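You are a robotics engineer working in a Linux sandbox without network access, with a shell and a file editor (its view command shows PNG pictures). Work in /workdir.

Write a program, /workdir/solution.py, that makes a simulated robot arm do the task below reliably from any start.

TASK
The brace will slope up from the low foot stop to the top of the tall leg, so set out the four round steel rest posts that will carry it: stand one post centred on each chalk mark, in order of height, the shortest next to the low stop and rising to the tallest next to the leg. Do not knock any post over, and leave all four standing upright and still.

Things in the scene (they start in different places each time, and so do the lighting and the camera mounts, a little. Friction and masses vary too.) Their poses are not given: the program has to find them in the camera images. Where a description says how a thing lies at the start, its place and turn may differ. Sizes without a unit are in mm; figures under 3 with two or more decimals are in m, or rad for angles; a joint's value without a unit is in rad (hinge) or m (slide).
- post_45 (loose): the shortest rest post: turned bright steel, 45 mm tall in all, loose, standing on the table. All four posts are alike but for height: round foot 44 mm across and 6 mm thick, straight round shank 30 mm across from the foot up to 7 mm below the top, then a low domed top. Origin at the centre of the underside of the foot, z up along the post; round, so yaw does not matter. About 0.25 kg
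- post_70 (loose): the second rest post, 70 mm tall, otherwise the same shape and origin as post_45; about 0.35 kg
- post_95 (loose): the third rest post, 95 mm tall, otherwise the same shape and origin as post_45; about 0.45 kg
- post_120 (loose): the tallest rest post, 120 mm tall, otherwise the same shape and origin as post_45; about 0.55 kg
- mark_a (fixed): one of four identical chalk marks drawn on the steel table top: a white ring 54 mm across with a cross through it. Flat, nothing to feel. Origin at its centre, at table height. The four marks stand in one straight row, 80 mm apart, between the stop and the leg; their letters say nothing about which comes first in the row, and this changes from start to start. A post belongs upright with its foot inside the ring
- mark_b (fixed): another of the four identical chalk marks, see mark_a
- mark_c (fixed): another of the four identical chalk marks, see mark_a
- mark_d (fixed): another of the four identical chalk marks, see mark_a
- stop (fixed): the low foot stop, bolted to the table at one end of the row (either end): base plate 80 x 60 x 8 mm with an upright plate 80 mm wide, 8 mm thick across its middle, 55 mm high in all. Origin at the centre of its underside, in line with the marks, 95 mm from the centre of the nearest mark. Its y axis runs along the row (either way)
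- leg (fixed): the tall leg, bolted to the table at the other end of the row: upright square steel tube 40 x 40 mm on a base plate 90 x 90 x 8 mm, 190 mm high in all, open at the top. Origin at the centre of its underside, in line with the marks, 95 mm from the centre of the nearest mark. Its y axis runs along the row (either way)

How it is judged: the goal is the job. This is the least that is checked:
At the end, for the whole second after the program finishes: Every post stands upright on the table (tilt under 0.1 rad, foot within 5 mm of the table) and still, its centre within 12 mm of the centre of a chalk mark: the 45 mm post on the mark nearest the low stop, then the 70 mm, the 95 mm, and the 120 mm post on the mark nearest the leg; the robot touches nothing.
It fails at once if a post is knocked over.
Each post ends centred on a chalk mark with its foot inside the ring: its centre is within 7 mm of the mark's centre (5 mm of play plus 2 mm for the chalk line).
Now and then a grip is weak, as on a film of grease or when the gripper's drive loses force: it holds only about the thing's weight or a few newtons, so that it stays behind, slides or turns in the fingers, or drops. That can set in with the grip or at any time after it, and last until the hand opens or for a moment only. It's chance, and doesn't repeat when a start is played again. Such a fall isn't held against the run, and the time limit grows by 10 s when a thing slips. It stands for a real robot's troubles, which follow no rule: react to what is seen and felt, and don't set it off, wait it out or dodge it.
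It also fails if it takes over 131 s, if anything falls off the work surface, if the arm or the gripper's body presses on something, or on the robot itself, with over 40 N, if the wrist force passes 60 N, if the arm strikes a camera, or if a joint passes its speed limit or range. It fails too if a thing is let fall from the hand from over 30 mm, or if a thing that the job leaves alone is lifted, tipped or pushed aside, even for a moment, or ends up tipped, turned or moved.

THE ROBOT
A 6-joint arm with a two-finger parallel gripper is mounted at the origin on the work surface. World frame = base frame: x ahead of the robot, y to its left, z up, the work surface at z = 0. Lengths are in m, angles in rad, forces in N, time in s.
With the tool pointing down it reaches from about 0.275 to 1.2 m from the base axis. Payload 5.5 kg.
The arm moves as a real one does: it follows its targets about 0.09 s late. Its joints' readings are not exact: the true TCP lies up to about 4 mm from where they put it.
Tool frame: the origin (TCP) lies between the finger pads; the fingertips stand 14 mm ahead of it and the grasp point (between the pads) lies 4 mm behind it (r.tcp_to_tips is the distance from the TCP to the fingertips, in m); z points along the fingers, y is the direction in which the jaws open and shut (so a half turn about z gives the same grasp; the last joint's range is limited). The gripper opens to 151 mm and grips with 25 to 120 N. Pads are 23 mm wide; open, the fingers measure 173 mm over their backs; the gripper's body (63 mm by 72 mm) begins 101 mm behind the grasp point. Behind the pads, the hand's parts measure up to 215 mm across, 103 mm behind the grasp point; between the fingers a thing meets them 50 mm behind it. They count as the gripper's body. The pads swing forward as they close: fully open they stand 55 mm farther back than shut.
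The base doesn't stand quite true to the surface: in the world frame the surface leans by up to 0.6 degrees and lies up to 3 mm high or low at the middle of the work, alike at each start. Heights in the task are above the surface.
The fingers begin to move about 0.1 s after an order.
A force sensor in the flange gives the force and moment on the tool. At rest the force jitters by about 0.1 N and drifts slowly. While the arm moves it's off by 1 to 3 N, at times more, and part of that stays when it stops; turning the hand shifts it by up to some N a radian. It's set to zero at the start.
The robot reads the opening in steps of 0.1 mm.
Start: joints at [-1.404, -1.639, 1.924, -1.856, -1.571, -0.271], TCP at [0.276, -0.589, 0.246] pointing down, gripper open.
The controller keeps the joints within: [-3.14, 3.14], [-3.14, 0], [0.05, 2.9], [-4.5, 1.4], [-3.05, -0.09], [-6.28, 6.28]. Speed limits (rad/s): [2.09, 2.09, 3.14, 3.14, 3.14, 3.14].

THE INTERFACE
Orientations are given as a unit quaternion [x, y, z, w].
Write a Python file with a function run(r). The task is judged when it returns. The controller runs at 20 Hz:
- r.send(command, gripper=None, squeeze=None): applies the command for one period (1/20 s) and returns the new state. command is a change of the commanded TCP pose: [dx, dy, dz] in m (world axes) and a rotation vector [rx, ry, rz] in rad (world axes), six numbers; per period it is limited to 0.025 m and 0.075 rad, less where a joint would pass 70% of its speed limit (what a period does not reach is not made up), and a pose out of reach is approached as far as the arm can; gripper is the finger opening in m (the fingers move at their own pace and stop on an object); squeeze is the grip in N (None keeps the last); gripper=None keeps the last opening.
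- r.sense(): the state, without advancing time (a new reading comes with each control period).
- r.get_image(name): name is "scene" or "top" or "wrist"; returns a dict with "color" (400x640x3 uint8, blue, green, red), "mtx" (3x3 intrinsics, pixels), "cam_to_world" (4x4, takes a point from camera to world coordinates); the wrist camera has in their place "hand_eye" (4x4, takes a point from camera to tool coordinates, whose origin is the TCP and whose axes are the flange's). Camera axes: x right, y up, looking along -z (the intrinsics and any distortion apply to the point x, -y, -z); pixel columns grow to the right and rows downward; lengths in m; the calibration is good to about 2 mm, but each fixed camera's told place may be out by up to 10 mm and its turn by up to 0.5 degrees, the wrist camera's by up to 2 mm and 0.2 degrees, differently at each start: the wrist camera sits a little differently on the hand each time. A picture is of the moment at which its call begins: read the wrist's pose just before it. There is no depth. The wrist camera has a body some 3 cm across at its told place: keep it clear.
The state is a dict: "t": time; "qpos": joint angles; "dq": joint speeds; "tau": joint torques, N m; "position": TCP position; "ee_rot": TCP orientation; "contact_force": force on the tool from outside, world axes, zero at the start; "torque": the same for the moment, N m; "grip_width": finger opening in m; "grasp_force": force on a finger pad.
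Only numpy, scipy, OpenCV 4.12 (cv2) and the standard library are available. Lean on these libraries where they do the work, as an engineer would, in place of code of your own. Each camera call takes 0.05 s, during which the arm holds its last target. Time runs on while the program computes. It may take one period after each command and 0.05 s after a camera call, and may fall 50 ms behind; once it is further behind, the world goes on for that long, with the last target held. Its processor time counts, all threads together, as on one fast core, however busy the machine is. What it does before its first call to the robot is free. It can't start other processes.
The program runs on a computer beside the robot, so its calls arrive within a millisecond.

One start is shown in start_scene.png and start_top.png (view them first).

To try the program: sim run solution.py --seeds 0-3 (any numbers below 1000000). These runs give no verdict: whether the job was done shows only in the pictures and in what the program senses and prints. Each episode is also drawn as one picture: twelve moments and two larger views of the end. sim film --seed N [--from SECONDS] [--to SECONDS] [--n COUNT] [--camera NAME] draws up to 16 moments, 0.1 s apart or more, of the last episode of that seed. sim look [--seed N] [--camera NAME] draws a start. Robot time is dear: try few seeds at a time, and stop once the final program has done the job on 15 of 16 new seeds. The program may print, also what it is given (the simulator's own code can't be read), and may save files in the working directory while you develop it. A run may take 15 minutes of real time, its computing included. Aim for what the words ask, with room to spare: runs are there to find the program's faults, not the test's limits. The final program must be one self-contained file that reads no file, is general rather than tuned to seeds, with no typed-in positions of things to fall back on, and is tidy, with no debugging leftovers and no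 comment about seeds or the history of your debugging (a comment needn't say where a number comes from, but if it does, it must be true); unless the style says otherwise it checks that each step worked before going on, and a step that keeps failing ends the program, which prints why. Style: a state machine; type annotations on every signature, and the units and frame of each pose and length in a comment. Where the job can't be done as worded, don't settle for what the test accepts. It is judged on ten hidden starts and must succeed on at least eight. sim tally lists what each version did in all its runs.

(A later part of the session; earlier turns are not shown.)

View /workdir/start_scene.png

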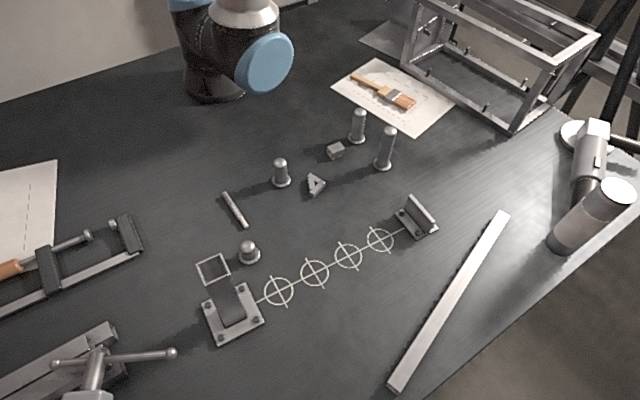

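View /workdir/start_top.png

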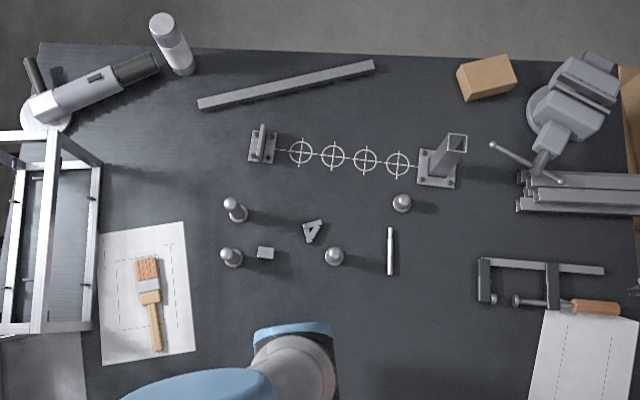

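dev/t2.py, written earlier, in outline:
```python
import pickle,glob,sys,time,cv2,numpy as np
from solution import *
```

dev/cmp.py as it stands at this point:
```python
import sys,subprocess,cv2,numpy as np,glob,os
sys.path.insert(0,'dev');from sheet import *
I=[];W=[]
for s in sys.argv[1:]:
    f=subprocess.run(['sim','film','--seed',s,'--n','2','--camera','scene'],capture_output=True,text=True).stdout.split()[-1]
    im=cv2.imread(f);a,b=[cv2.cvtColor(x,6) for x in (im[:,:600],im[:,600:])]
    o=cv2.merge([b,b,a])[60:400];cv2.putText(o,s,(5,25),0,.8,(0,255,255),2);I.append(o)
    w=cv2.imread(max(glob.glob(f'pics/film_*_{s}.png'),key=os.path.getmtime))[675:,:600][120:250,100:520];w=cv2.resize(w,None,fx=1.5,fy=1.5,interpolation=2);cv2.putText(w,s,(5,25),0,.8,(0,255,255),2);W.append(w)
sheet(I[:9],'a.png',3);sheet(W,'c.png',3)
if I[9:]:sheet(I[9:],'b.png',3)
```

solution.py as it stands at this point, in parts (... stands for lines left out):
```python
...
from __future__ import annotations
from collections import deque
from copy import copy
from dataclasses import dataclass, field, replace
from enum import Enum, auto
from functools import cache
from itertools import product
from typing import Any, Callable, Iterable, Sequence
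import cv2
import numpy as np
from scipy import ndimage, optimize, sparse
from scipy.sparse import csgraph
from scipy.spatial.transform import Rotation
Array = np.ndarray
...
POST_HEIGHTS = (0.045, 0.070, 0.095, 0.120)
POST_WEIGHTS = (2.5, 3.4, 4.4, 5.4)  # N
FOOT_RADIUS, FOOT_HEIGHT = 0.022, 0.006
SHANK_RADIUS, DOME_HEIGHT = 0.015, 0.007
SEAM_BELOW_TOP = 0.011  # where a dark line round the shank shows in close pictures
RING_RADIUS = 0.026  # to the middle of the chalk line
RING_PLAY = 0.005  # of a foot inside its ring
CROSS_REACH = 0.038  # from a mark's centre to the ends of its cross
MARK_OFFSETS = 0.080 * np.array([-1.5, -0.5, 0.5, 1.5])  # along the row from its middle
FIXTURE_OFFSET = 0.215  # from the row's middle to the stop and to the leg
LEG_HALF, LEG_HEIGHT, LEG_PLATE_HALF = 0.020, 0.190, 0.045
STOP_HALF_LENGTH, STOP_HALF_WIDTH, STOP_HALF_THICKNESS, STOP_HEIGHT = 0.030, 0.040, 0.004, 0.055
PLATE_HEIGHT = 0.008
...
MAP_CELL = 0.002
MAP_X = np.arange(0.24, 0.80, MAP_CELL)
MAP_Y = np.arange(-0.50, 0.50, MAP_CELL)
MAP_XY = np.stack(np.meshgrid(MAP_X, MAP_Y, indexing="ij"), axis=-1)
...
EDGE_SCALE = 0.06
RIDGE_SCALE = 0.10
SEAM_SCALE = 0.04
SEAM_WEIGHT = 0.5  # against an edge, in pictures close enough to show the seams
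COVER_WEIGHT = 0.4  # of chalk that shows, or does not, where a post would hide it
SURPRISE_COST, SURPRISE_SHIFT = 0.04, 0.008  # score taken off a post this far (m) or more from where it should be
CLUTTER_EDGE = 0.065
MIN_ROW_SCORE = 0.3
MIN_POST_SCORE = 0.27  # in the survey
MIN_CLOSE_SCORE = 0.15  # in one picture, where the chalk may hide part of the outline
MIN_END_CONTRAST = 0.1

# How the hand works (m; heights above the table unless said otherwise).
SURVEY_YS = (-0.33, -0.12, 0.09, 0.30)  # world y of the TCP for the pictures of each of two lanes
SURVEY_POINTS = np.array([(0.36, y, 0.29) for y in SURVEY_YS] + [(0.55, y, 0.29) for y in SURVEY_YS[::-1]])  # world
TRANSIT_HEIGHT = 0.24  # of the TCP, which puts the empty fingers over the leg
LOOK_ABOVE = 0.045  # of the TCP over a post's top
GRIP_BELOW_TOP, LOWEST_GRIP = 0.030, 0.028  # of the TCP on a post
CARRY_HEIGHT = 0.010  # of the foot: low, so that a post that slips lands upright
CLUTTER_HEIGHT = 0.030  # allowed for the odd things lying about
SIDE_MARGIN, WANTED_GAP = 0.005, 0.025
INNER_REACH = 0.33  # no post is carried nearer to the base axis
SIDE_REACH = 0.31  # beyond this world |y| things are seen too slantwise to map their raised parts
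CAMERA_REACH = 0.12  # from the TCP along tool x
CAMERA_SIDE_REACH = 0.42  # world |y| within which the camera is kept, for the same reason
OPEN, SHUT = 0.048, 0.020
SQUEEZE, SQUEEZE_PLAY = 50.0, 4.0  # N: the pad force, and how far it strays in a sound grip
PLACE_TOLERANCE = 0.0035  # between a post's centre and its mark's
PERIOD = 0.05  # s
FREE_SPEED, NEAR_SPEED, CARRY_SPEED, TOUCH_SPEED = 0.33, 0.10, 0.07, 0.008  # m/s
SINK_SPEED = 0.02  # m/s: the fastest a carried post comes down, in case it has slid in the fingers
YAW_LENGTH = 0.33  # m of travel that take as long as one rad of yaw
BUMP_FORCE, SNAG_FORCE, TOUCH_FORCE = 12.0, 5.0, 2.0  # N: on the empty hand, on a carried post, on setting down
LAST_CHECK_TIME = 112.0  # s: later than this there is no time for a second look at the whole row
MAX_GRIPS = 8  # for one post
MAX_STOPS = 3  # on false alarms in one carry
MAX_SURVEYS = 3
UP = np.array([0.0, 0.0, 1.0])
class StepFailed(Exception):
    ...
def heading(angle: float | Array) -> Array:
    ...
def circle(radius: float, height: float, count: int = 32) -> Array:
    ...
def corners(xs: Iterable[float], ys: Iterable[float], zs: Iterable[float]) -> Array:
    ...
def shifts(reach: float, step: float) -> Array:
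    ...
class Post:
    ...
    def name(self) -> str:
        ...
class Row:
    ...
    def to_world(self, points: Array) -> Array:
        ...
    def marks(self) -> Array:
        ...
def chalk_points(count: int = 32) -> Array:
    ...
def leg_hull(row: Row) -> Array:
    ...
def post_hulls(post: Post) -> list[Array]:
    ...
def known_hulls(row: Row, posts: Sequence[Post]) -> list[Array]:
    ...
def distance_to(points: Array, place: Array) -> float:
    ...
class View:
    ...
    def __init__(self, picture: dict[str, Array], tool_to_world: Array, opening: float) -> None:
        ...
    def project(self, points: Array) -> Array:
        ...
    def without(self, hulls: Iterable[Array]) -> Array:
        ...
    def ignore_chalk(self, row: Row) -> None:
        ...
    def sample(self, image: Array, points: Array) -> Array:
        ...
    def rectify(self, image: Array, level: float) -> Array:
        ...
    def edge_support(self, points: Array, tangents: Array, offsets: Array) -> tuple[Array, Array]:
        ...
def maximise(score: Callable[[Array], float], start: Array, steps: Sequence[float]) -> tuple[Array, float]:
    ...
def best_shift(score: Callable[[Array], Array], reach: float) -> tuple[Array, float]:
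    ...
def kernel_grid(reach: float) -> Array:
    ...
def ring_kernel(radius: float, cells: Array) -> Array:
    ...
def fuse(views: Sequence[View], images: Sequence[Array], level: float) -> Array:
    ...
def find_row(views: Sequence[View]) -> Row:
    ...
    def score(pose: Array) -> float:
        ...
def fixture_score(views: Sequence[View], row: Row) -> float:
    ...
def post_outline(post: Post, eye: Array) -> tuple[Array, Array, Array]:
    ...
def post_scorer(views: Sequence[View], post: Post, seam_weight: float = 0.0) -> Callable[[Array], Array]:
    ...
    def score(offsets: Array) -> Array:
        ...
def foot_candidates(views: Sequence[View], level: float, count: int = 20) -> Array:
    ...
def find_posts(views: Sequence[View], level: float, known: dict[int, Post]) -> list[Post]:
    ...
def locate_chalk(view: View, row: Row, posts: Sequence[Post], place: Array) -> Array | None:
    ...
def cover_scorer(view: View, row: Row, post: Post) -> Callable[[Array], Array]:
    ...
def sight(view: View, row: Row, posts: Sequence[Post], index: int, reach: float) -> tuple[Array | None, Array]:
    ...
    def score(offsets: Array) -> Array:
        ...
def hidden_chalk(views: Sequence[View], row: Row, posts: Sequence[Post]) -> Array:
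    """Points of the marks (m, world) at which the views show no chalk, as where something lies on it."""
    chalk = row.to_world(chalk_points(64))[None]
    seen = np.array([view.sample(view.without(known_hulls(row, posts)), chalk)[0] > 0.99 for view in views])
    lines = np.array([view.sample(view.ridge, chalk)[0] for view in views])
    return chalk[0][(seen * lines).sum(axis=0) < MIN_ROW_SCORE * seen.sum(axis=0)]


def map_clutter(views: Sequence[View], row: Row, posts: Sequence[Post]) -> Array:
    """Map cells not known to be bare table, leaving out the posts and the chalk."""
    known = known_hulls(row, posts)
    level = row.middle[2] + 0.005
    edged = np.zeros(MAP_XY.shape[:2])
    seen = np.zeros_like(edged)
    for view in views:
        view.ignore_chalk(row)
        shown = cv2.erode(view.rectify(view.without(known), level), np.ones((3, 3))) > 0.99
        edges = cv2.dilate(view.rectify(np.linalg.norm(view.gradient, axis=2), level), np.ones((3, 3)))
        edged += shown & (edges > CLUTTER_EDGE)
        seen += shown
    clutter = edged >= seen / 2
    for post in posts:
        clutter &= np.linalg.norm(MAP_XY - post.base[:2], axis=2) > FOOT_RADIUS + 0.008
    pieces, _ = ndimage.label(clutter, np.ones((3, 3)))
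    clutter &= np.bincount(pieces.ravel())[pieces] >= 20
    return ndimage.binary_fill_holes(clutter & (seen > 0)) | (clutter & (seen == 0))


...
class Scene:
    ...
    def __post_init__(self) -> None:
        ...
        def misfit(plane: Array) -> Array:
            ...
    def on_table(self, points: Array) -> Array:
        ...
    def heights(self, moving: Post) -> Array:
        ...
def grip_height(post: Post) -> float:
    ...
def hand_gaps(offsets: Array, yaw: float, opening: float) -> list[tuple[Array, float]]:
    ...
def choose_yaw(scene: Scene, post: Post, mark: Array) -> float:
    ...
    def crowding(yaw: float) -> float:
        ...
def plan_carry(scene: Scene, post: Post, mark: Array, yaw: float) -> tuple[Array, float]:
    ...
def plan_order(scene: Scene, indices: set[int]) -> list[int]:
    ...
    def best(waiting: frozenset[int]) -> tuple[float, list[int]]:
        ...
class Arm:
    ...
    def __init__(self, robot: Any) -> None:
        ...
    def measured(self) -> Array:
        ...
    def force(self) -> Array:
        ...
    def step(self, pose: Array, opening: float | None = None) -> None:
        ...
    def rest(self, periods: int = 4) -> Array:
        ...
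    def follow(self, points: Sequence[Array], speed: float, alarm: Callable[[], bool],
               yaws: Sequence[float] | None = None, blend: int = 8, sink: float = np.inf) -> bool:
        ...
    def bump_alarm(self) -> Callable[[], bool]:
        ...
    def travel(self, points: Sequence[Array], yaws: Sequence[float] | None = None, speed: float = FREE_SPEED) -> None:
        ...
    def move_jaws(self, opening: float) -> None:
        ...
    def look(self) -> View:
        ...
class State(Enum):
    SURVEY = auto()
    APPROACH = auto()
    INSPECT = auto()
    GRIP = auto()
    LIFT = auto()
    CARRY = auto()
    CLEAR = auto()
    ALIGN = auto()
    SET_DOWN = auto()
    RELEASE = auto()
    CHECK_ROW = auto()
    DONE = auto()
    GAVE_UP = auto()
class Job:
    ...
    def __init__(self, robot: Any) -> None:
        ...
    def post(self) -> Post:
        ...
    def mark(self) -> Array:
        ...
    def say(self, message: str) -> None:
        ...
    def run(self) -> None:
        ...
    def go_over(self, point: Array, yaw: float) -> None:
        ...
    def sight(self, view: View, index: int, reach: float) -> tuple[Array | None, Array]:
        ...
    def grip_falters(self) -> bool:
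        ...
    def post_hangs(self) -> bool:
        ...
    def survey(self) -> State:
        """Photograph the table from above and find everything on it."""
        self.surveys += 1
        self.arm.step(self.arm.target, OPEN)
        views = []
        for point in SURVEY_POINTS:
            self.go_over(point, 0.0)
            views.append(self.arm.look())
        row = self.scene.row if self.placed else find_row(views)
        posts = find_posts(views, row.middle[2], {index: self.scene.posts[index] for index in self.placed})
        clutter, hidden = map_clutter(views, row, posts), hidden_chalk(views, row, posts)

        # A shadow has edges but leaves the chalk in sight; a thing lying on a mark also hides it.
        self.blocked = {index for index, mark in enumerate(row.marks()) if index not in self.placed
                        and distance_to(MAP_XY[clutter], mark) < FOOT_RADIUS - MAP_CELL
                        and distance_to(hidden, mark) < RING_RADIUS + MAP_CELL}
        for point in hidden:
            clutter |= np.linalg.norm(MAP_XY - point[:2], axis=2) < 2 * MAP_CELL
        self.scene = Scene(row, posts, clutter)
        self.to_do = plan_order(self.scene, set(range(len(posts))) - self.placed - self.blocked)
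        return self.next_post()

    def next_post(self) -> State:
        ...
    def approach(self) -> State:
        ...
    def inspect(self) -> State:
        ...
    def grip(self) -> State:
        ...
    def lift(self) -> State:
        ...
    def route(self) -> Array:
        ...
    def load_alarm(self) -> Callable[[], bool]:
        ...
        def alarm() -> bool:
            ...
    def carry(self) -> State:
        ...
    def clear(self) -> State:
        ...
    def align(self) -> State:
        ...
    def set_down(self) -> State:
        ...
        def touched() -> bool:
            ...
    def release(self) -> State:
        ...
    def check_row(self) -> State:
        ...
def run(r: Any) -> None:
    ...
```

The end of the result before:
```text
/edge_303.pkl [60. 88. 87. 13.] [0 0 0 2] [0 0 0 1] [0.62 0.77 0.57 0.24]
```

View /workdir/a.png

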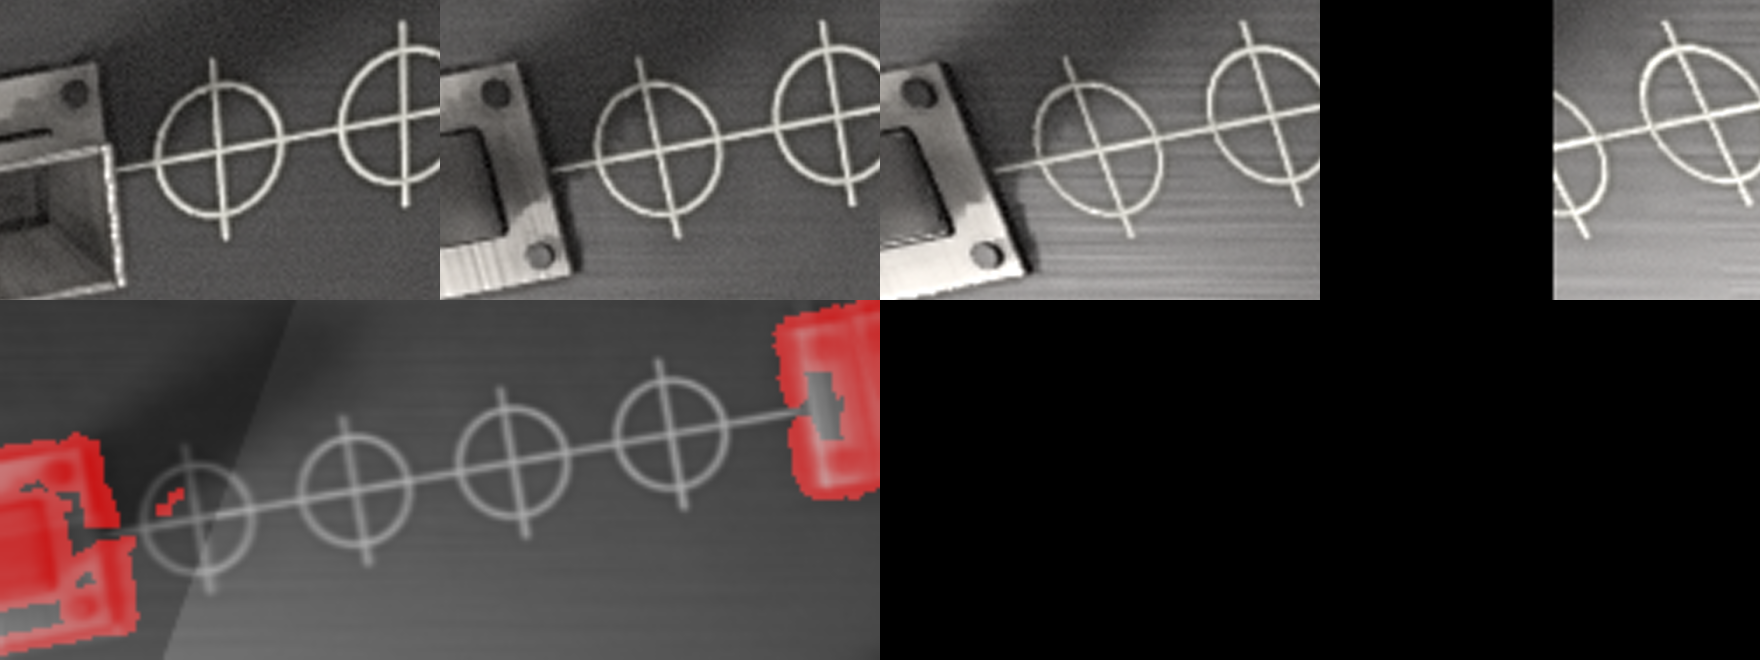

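```bash
cd /workdir; cat > dev/t14.py <<'E'
from t2 import *
for f in sorted(glob.glob('data/edge*')+glob.glob('data/old/run*')+glob.glob('data/run*')):
    V=[mk(d) for d in pickle.load(open(f,'rb'))['imgs'][:8]]
    row=find_row(V);posts=find_posts(V,row.middle[2],{});cl=map_clutter(V,row,posts);h=hidden_chalk(V,row,posts)
    for i,m in enumerate(row.marks()):
        d=np.linalg.norm(MAP_XY[cl]-m[:2],axis=1)
        if d.min()<.03:print(f[-13:],i,'%.0f'%(d.min()*1e3),[(d<r).sum().item() for r in (.02,.03,.036,.04)],(np.linalg.norm(h-m,axis=1)<.028).sum())
E
python3 dev/t14.py
```

```text
/edge_116.pkl 3 9 [130, 177, 188, 227] 21
/edge_120.pkl 3 5 [87, 119, 174, 207] 5
/edge_122.pkl 2 29 [0, 2, 28, 55] 0
/edge_137.pkl 2 7 [91, 129, 192, 238] 7
/edge_141.pkl 3 29 [0, 2, 18, 37] 0
/edge_149.pkl 3 8 [40, 54, 83, 112] 2
/edge_154.pkl 1 7 [51, 66, 116, 173] 8
/edge_303.pkl 3 13 [21, 24, 28, 38] 1
0593_1870.pkl 2 29 [0, 2, 34, 73] 0
973a_1348.pkl 0 8 [37, 52, 93, 130] 5
_9641_756.pkl 3 28 [0, 4, 20, 41] 1
```

```bash
cd /workdir; python3 - <<'E'
s=open('solution.py').read()
def rep(a,b):
    global s
    assert a in s,a
    s=s.replace(a,b)
a=s.index("\n        # A shadow has edges but");b=s.index("        for point in hidden:")
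s=s[:a]+'''        self.blocked = {index for index, mark in enumerate(row.marks())
                        if index not in self.placed and is_covered(mark, clutter, hidden)}
'''+s[b:]
rep('''def map_clutter(''','''def is_covered(mark: Array, clutter: Array, hidden: Array) -> bool:
    """Whether a thing lies on a mark (m, world), from the clutter map and the hidden chalk points (m, world).

    A shadow also has edges, but they are thin and it leaves the chalk in sight.
    """
    distances = np.linalg.norm(MAP_XY[clutter] - mark[:2], axis=1)
    area = np.count_nonzero(distances < RING_RADIUS + 0.01) * MAP_CELL ** 2
    return bool(area > MIN_COVER_AREA and distances.min() < FOOT_RADIUS - MAP_CELL
                and distance_to(hidden, mark) < RING_RADIUS + MAP_CELL)


def map_clutter(''')
rep("MIN_END_CONTRAST = 0.1\n","MIN_END_CONTRAST = 0.1\nMIN_COVER_AREA = 2.2e-4  # m^2 of clutter in and about a ring, for it to count as a thing\n")
open('solution.py','w').write(s)
E
cat > dev/t15.py <<'E'
from t2 import *
for f in sorted(glob.glob('data/edge*')+glob.glob('data/old/run*')+glob.glob('data/run*')):
    V=[mk(d) for d in pickle.load(open(f,'rb'))['imgs'][:8]]
    row=find_row(V);posts=find_posts(V,row.middle[2],{});cl=map_clutter(V,row,posts);h=hidden_chalk(V,row,posts)
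    if any(is_covered(m,cl,h) for m in row.marks()):print('covered',f)
E
python3 dev/t15.py; sim run solution.py --seeds 303 | tail -8; sim run solution.py --seeds 400-407 > f1.txt; sim run solution.py --seeds 408-415 > f2.txt; cat f1.txt f2.txt | grep -v drawn | sed 's/(forces smoothed.*limit)//; s/ from its mark.s centre//' | grep -v printed; python3 dev/cmp.py $(seq 400 415) 303
```

View /workdir/c.png

View /workdir/a.png

View /workdir/b.png

```text
covered data/edge_116.pkl
covered data/edge_120.pkl
covered data/edge_137.pkl
covered data/edge_149.pkl
covered data/edge_154.pkl
covered data/old/run_973a_1348.pkl
      37.7 s  the grip does not hold the 120 mm post
      53.1 s  the 120 mm post stands 0.8 mm from its mark's centre
      66.9 s  the 70 mm post stands 1.0 mm from its mark's centre
      71.4 s  the grip does not hold the 95 mm post
      83.9 s  the 95 mm post stands 1.0 mm from its mark's centre
      85.6 s  all four posts stand on their marks
seed 303 drawn, picture: /workdir/pics/film_59_303.png
1 run
seed 400: ran (88.25 s, 4.75 s of it while the program computed)
  peaks : {'wrist_N': 10.25, 'joint_speed': 0.44}
      34.4 s  the 120 mm post stands 1.7 mm
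      38.7 s  the grip does not hold the 45 mm post
      49.8 s  the 45 mm post stands 0.3 mm
      55.9 s  the 70 mm post slipped or snagged on the way
      67.2 s  the 70 mm post stands 0.6 mm
      85.0 s  the 95 mm post stands 0.7 mm
      86.9 s  all four posts stand on their marks
seed 401: ran (80.46 s, 4.61 s of it while the program computed)
  peaks : {'wrist_N': 9.49, 'joint_speed': 0.44}
      26.3 s  the 70 mm post stands 1.1 mm
      40.9 s  the 45 mm post stands 0.4 mm
      63.9 s  the 120 mm post stands 0.6 mm
      77.2 s  the 95 mm post stands 0.8 mm
      79.1 s  all four posts stand on their marks
seed 402: ran (82.74 s, 4.39 s of it while the program computed)
  peaks : {'wrist_N': 9.6, 'joint_speed': 0.44}
      32.4 s  the 45 mm post stands 0.6 mm
      51.6 s  the 70 mm post stands 1.0 mm
      67.0 s  the 95 mm post stands 0.6 mm
      79.5 s  the 120 mm post stands 0.4 mm
      81.4 s  all four posts stand on their marks
seed 403: ran (87.63 s, 4.78 s of it while the program computed)
  peaks : {'wrist_N': 10.15, 'joint_speed': 0.47}
      28.3 s  the 45 mm post stands 1.4 mm
      44.6 s  the 120 mm post stands 1.7 mm
      51.1 s  the grip does not hold the 70 mm post
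      71.4 s  the 70 mm post stands 0.6 mm
      84.3 s  the 95 mm post stands 0.6 mm
      86.3 s  all four posts stand on their marks
seed 404: ran (123.43 s, 4.73 s of it while the program computed)
  peaks : {'wrist_N': 11.87, 'joint_speed': 0.48}
      26.2 s  the 120 mm post stands 0.3 mm
      40.9 s  the 95 mm post stands 0.5 mm
     122.1 s  the 45 mm post is still not on its mark after 8 grips
     122.1 s  giving up: the job is not done
seed 405: ran (73.07 s, 4.57 s of it while the program computed)
  peaks : {'wrist_N': 8.93, 'joint_speed': 0.44}
      27.6 s  the 70 mm post stands 0.4 mm
      41.9 s  the 45 mm post stands 2.0 mm
      57.4 s  the 95 mm post stands 1.1 mm
      69.9 s  the 120 mm post stands 1.2 mm
      71.7 s  all four posts stand on their marks
seed 406: ran (74.32 s, 4.67 s of it while the program computed)
  peaks : {'wrist_N': 8.79, 'joint_speed': 0.44}
      25.9 s  the 95 mm post stands 1.1 mm
      37.0 s  the 70 mm post stands 0.3 mm
      54.5 s  the 45 mm post stands 1.3 mm
      71.1 s  the 120 mm post stands 1.5 mm
      73.0 s  all four posts stand on their marks
seed 407: ran (73.95 s, 4.65 s of it while the program computed)
  peaks : {'wrist_N': 9.76, 'joint_speed': 0.44}
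      28.7 s  the 120 mm post stands 1.1 mm
      40.0 s  the 70 mm post stands 1.3 mm
      52.2 s  the 45 mm post stands 1.5 mm
      71.0 s  the 95 mm post stands 0.5 mm
      72.6 s  all four posts stand on their marks
8 run
seed 408: ran (95.85 s, 4.45 s of it while the program computed)
  peaks : {'wrist_N': 9.18, 'joint_speed': 0.44}
      25.2 s  the 45 mm post slipped or snagged on the way
      35.9 s  the 45 mm post stands 0.6 mm
      52.9 s  the 70 mm post stands 0.2 mm
      71.2 s  the 95 mm post stands 1.0 mm
      92.6 s  the 120 mm post stands 0.8 mm
      94.5 s  all four posts stand on their marks
seed 409: ran (78.63 s, 4.58 s of it while the program computed)
  peaks : {'wrist_N': 9.93, 'joint_speed': 0.44}
      30.2 s  the 70 mm post stands 0.5 mm
      45.4 s  the 45 mm post stands 0.9 mm
      56.5 s  the 95 mm post stands 1.3 mm
      75.4 s  the 120 mm post stands 0.7 mm
      77.3 s  all four posts stand on their marks
seed 410: ran (81.98 s, 4.67 s of it while the program computed)
  peaks : {'wrist_N': 9.98, 'joint_speed': 0.45}
      19.5 s  the grip does not hold the 45 mm post
      31.3 s  the 45 mm post stands 1.2 mm
      52.2 s  the 95 mm post stands 1.0 mm
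      66.7 s  the 70 mm post stands 0.8 mm
      78.8 s  the 120 mm post stands 0.6 mm
      80.6 s  all four posts stand on their marks
seed 411: ran (74.85 s, 4.65 s of it while the program computed)
  peaks : {'wrist_N': 11.3, 'joint_speed': 0.44}
      30.0 s  the 45 mm post stands 2.0 mm
      43.7 s  the 120 mm post stands 0.4 mm
      54.5 s  the 70 mm post stands 0.4 mm
      71.5 s  the 95 mm post stands 1.1 mm
      73.5 s  all four posts stand on their marks
seed 412: ran (78.76 s, 4.61 s of it while the program computed)
  peaks : {'wrist_N': 8.71, 'joint_speed': 0.44}
      26.7 s  the 45 mm post stands 0.4 mm
      40.3 s  the 95 mm post stands 0.1 mm
      56.7 s  the 120 mm post stands 0.3 mm
      75.1 s  the 70 mm post stands 0.7 mm
      77.4 s  all four posts stand on their marks
seed 413: ran (80.43 s, 4.62 s of it while the program computed)
  peaks : {'wrist_N': 8.8, 'joint_speed': 0.44}
      28.9 s  the 45 mm post stands 1.4 mm
      44.1 s  the 120 mm post stands 1.0 mm
      64.4 s  the 95 mm post stands 0.5 mm
      76.8 s  the 70 mm post stands 1.3 mm
      79.1 s  all four posts stand on their marks
seed 414: ran (87.61 s, 4.56 s of it while the program computed)
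  peaks : {'wrist_N': 10.37, 'joint_speed': 0.44}
      19.0 s  the grip does not hold the 120 mm post
      36.3 s  the 120 mm post stands 1.8 mm
      47.2 s  the 70 mm post stands 0.9 mm
      68.4 s  the 45 mm post stands 0.1 mm
      84.6 s  the 95 mm post stands 1.1 mm
      86.3 s  all four posts stand on their marks
seed 415: ran (93.17 s, 4.38 s of it while the program computed)
  peaks : {'wrist_N': 10.82, 'joint_speed': 0.44}
      30.5 s  the 45 mm post stands 0.7 mm
      36.0 s  the grip does not hold the 70 mm post
      59.9 s  the 70 mm post stands 0.5 mm
      64.5 s  the grip does not hold the 120 mm post
      78.4 s  the 120 mm post stands 0.9 mm
      90.2 s  the 95 mm post stands 0.5 mm
      91.8 s  all four posts stand on their marks
8 run
```

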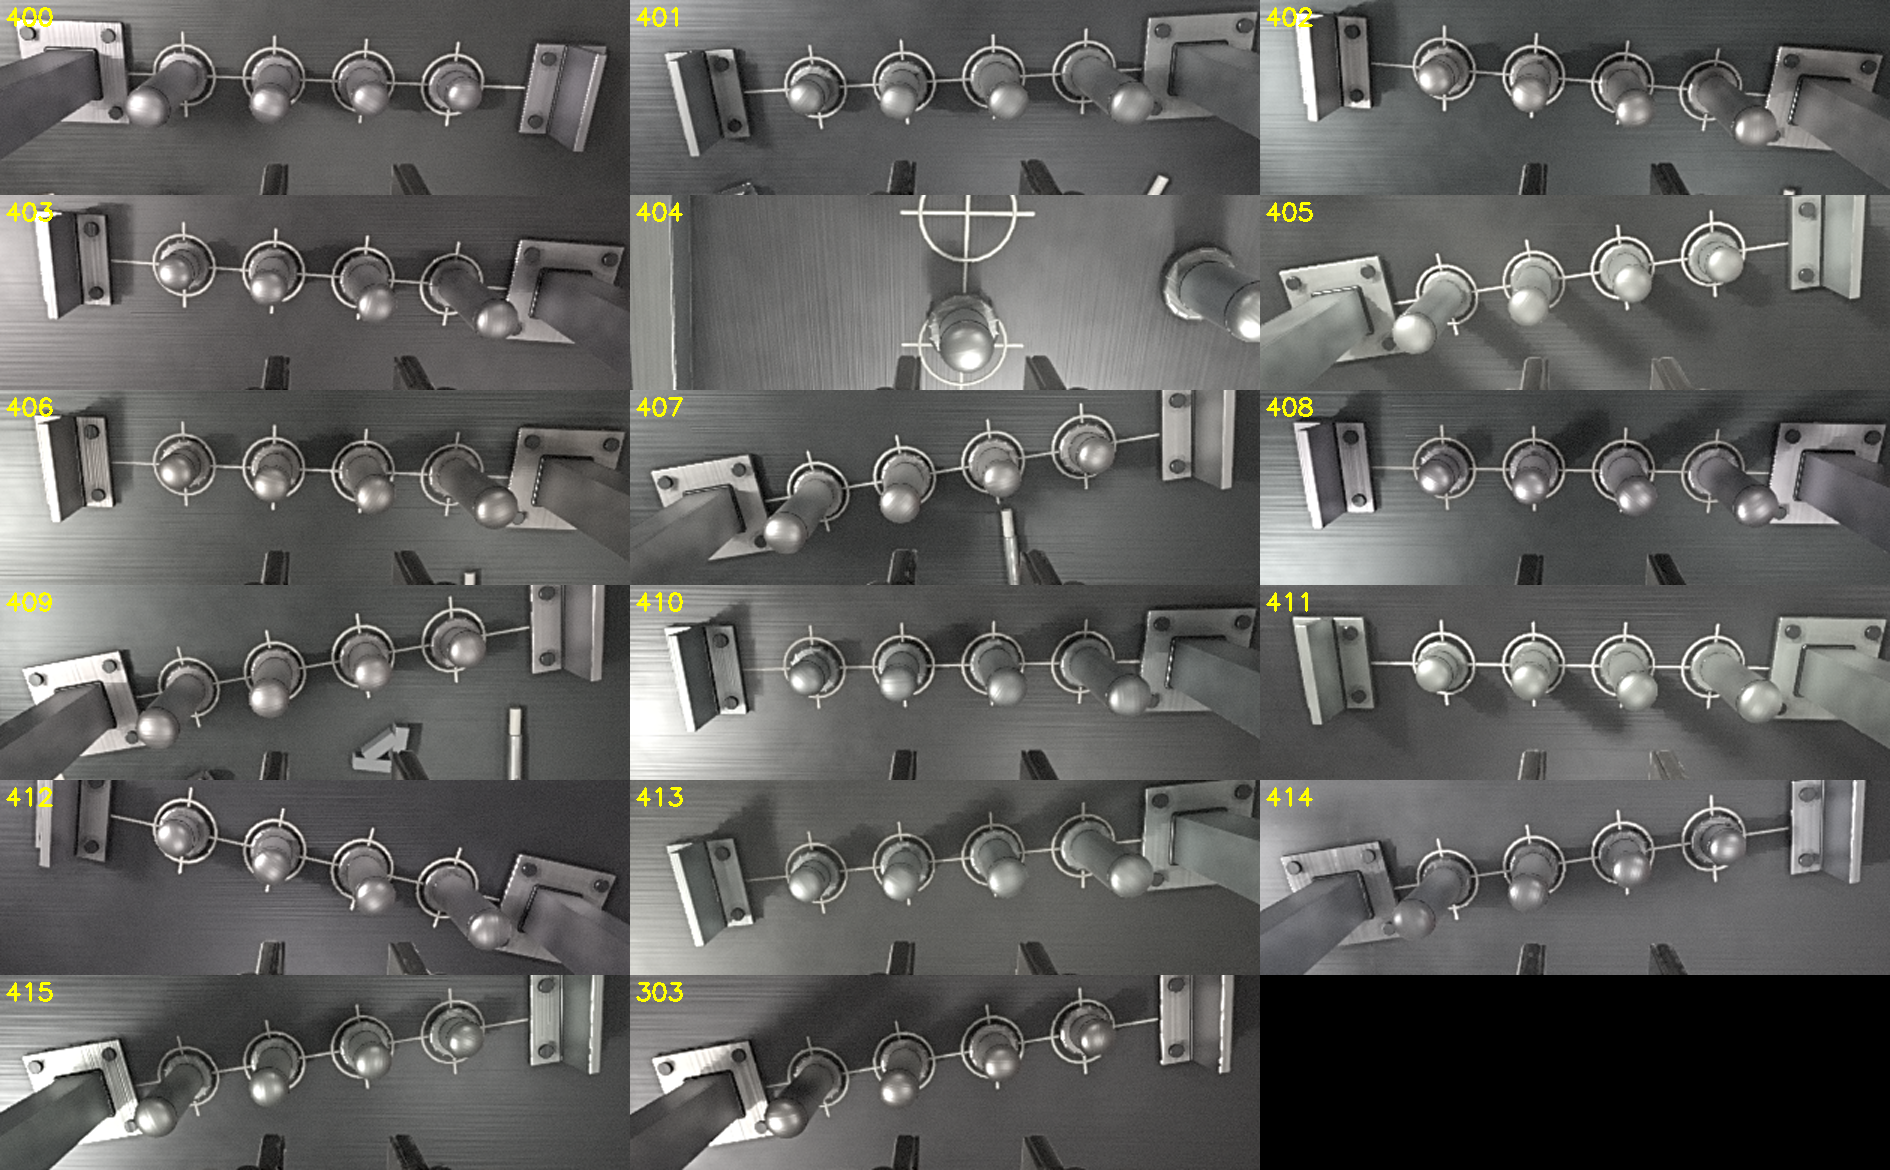

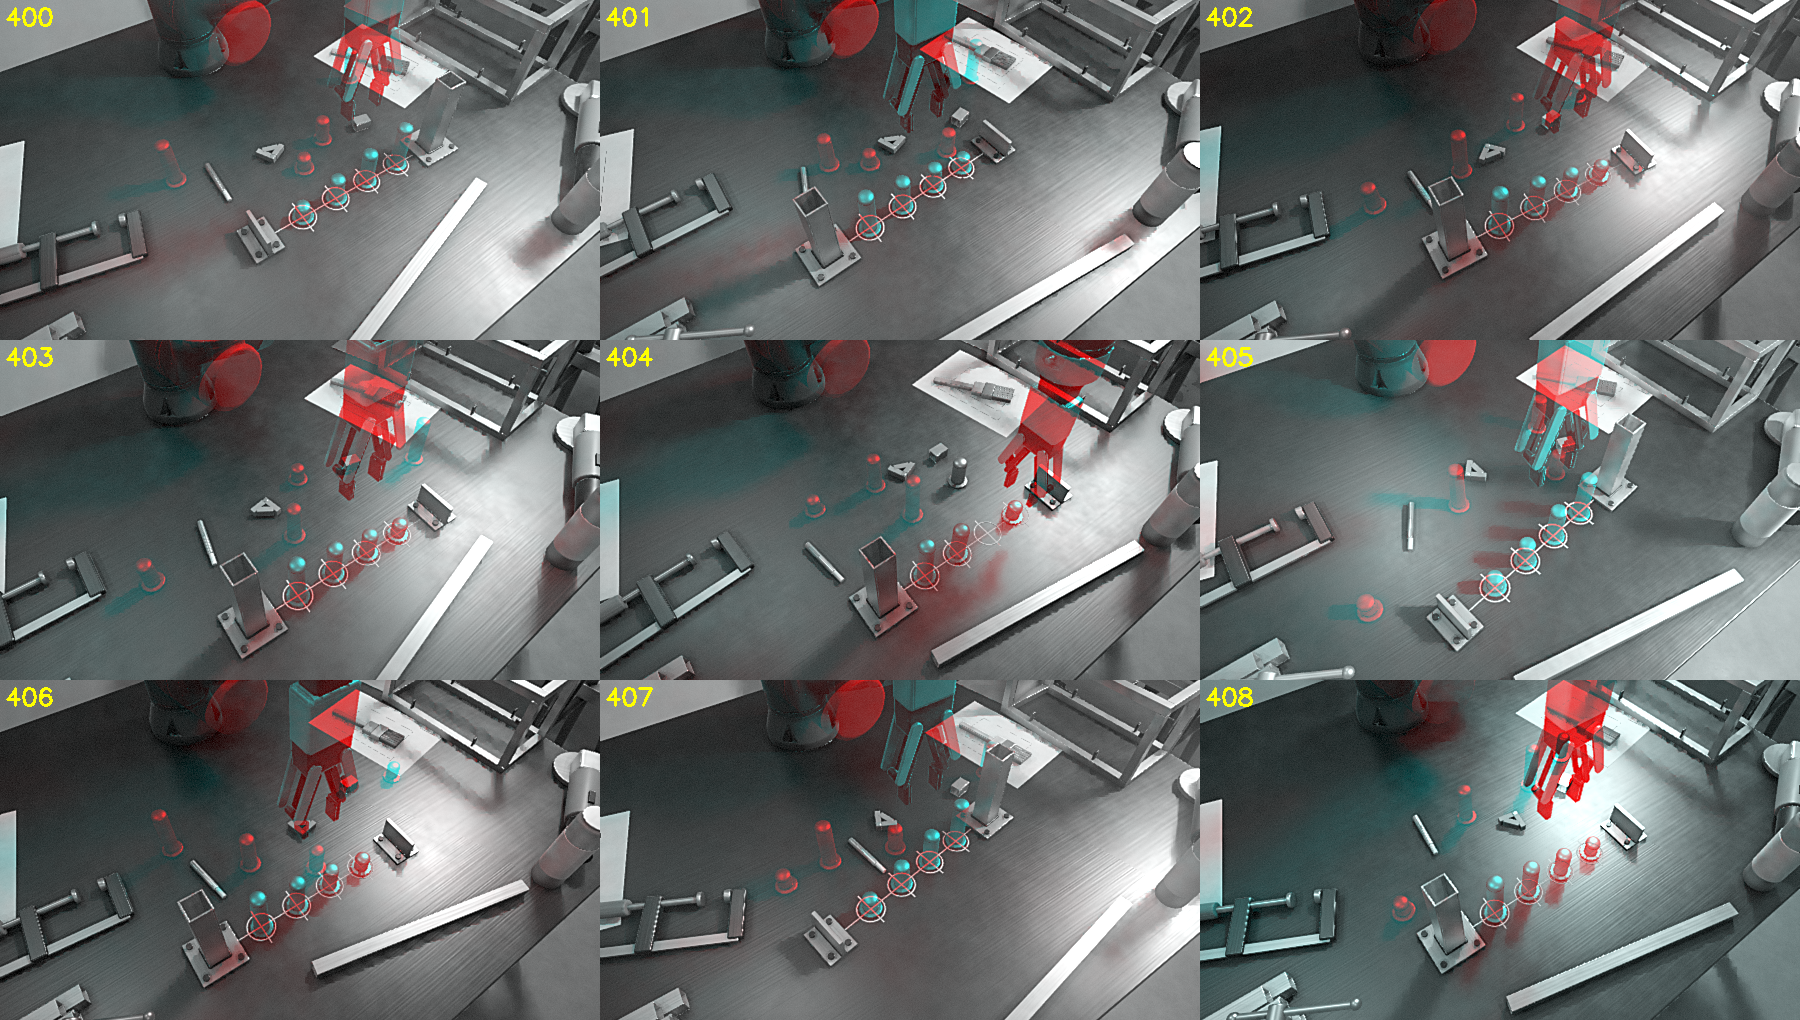

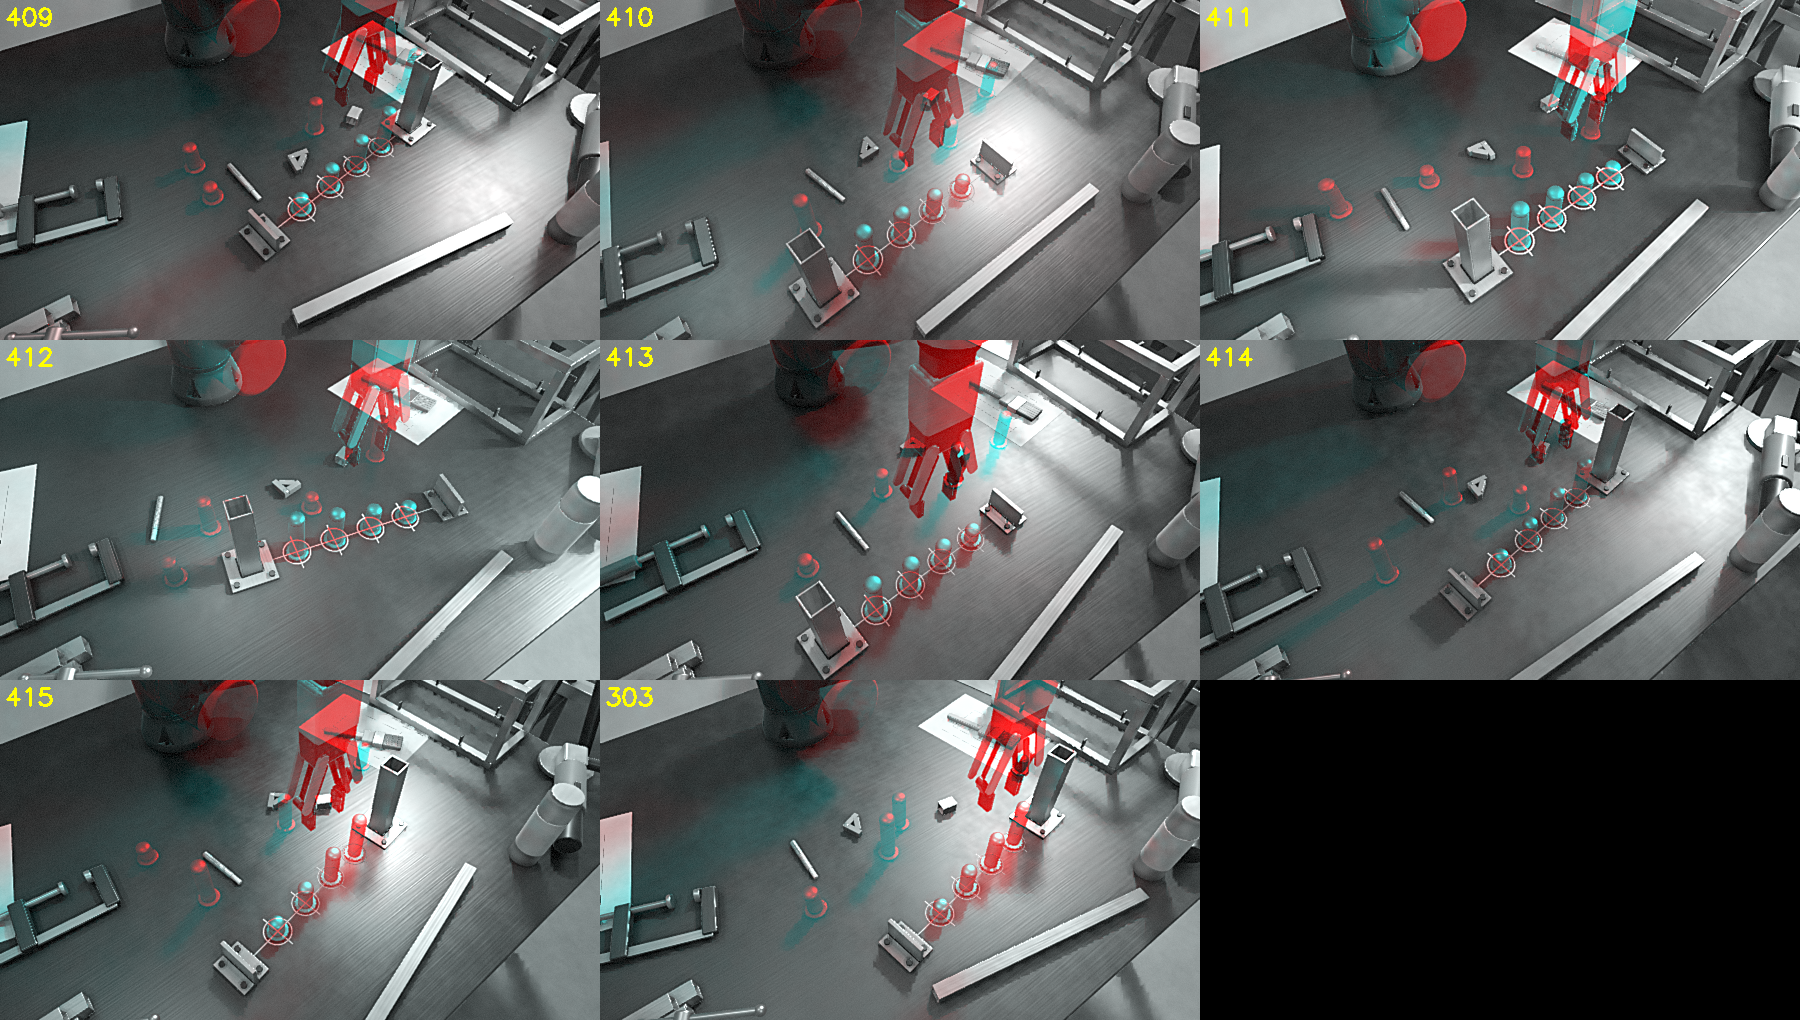

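```bash
cd /workdir; cp $(sim film --seed 404 --from 54 --to 69 --n 16 --camera wrist | awk '{print $2}') a.png; sim tally | tail -30; grep -n "DBG\|seed\|open(" solution.py; awk 'length>120' solution.py; wc -l solution.py
python3 - <<'E'
import ast
for n in ast.walk(ast.parse(open('/workdir/solution.py').read())):
    if isinstance(n,ast.FunctionDef) and (n.returns is None or any(a.annotation is None and a.arg!='self' for a in n.args.args)):print('unannotated',n.name)
E
```

View /workdir/a.png

```text
versions 1-1: 1 runs
version 2, dev/survey.py: 1 runs, on seeds 1; peak wrist force 2 N, highest fall 0 mm, largest shift of a thing to be left alone 0 mm
version 3, dev/survey.py: 5 runs, on seeds 2-6; peak wrist force 2 N, highest fall 0 mm, largest shift of a thing to be left alone 0 mm
version 4, dev/logged.py: 2 runs, on seeds 2-3; peak wrist force 10 N, highest fall 5 mm, largest shift of a thing to be left alone 0 mm
version 5, dev/logged.py: 4 runs, on seeds 3-6; peak wrist force 10 N, highest fall 0 mm, largest shift of a thing to be left alone 0 mm
version 6, dev/twice.py: 1 runs, on seeds 1; peak wrist force 11 N, highest fall 0 mm, largest shift of a thing to be left alone 0 mm
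version 7, dev/logged.py: 6 runs, on seeds 10-15; peak wrist force 11 N, highest fall 0 mm, largest shift of a thing to be left alone 16 mm
version 8, dev/svy.py: 8 runs, on seeds 116,120,122,137,141,145,149,154; peak wrist force 2 N, highest fall 0 mm, largest shift of a thing to be left alone 0 mm
version 9, solution.py: 11 runs, on seeds 12,122,145,200-207; peak wrist force 11 N, highest fall 0 mm, largest shift of a thing to be left alone 0 mm
version 10, dev/logged.py: 1 runs, on seeds 202; peak wrist force 9 N, highest fall 0 mm, largest shift of a thing to be left alone 0 mm
version 11, solution.py: 17 runs, on seeds 202,300-315; peak wrist force 11 N, highest fall 0 mm, largest shift of a thing to be left alone 0 mm
version 12, dev/svy.py: 1 runs, on seeds 303; peak wrist force 2 N, highest fall 0 mm, largest shift of a thing to be left alone 0 mm
version 13, solution.py as it stands: 17 runs, on seeds 303,400-415; peak wrist force 12 N, highest fall 0 mm, largest shift of a thing to be left alone 0 mm
994 solution.py
```

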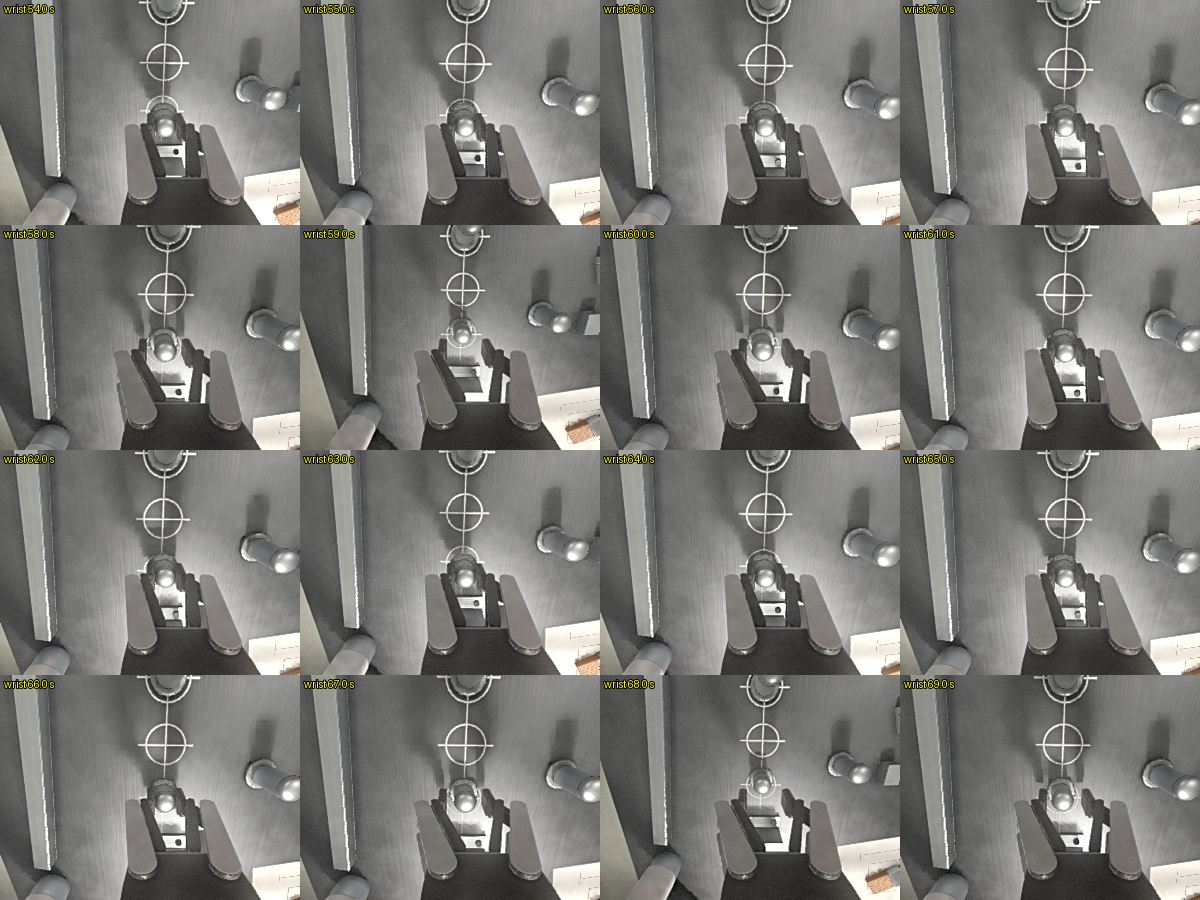

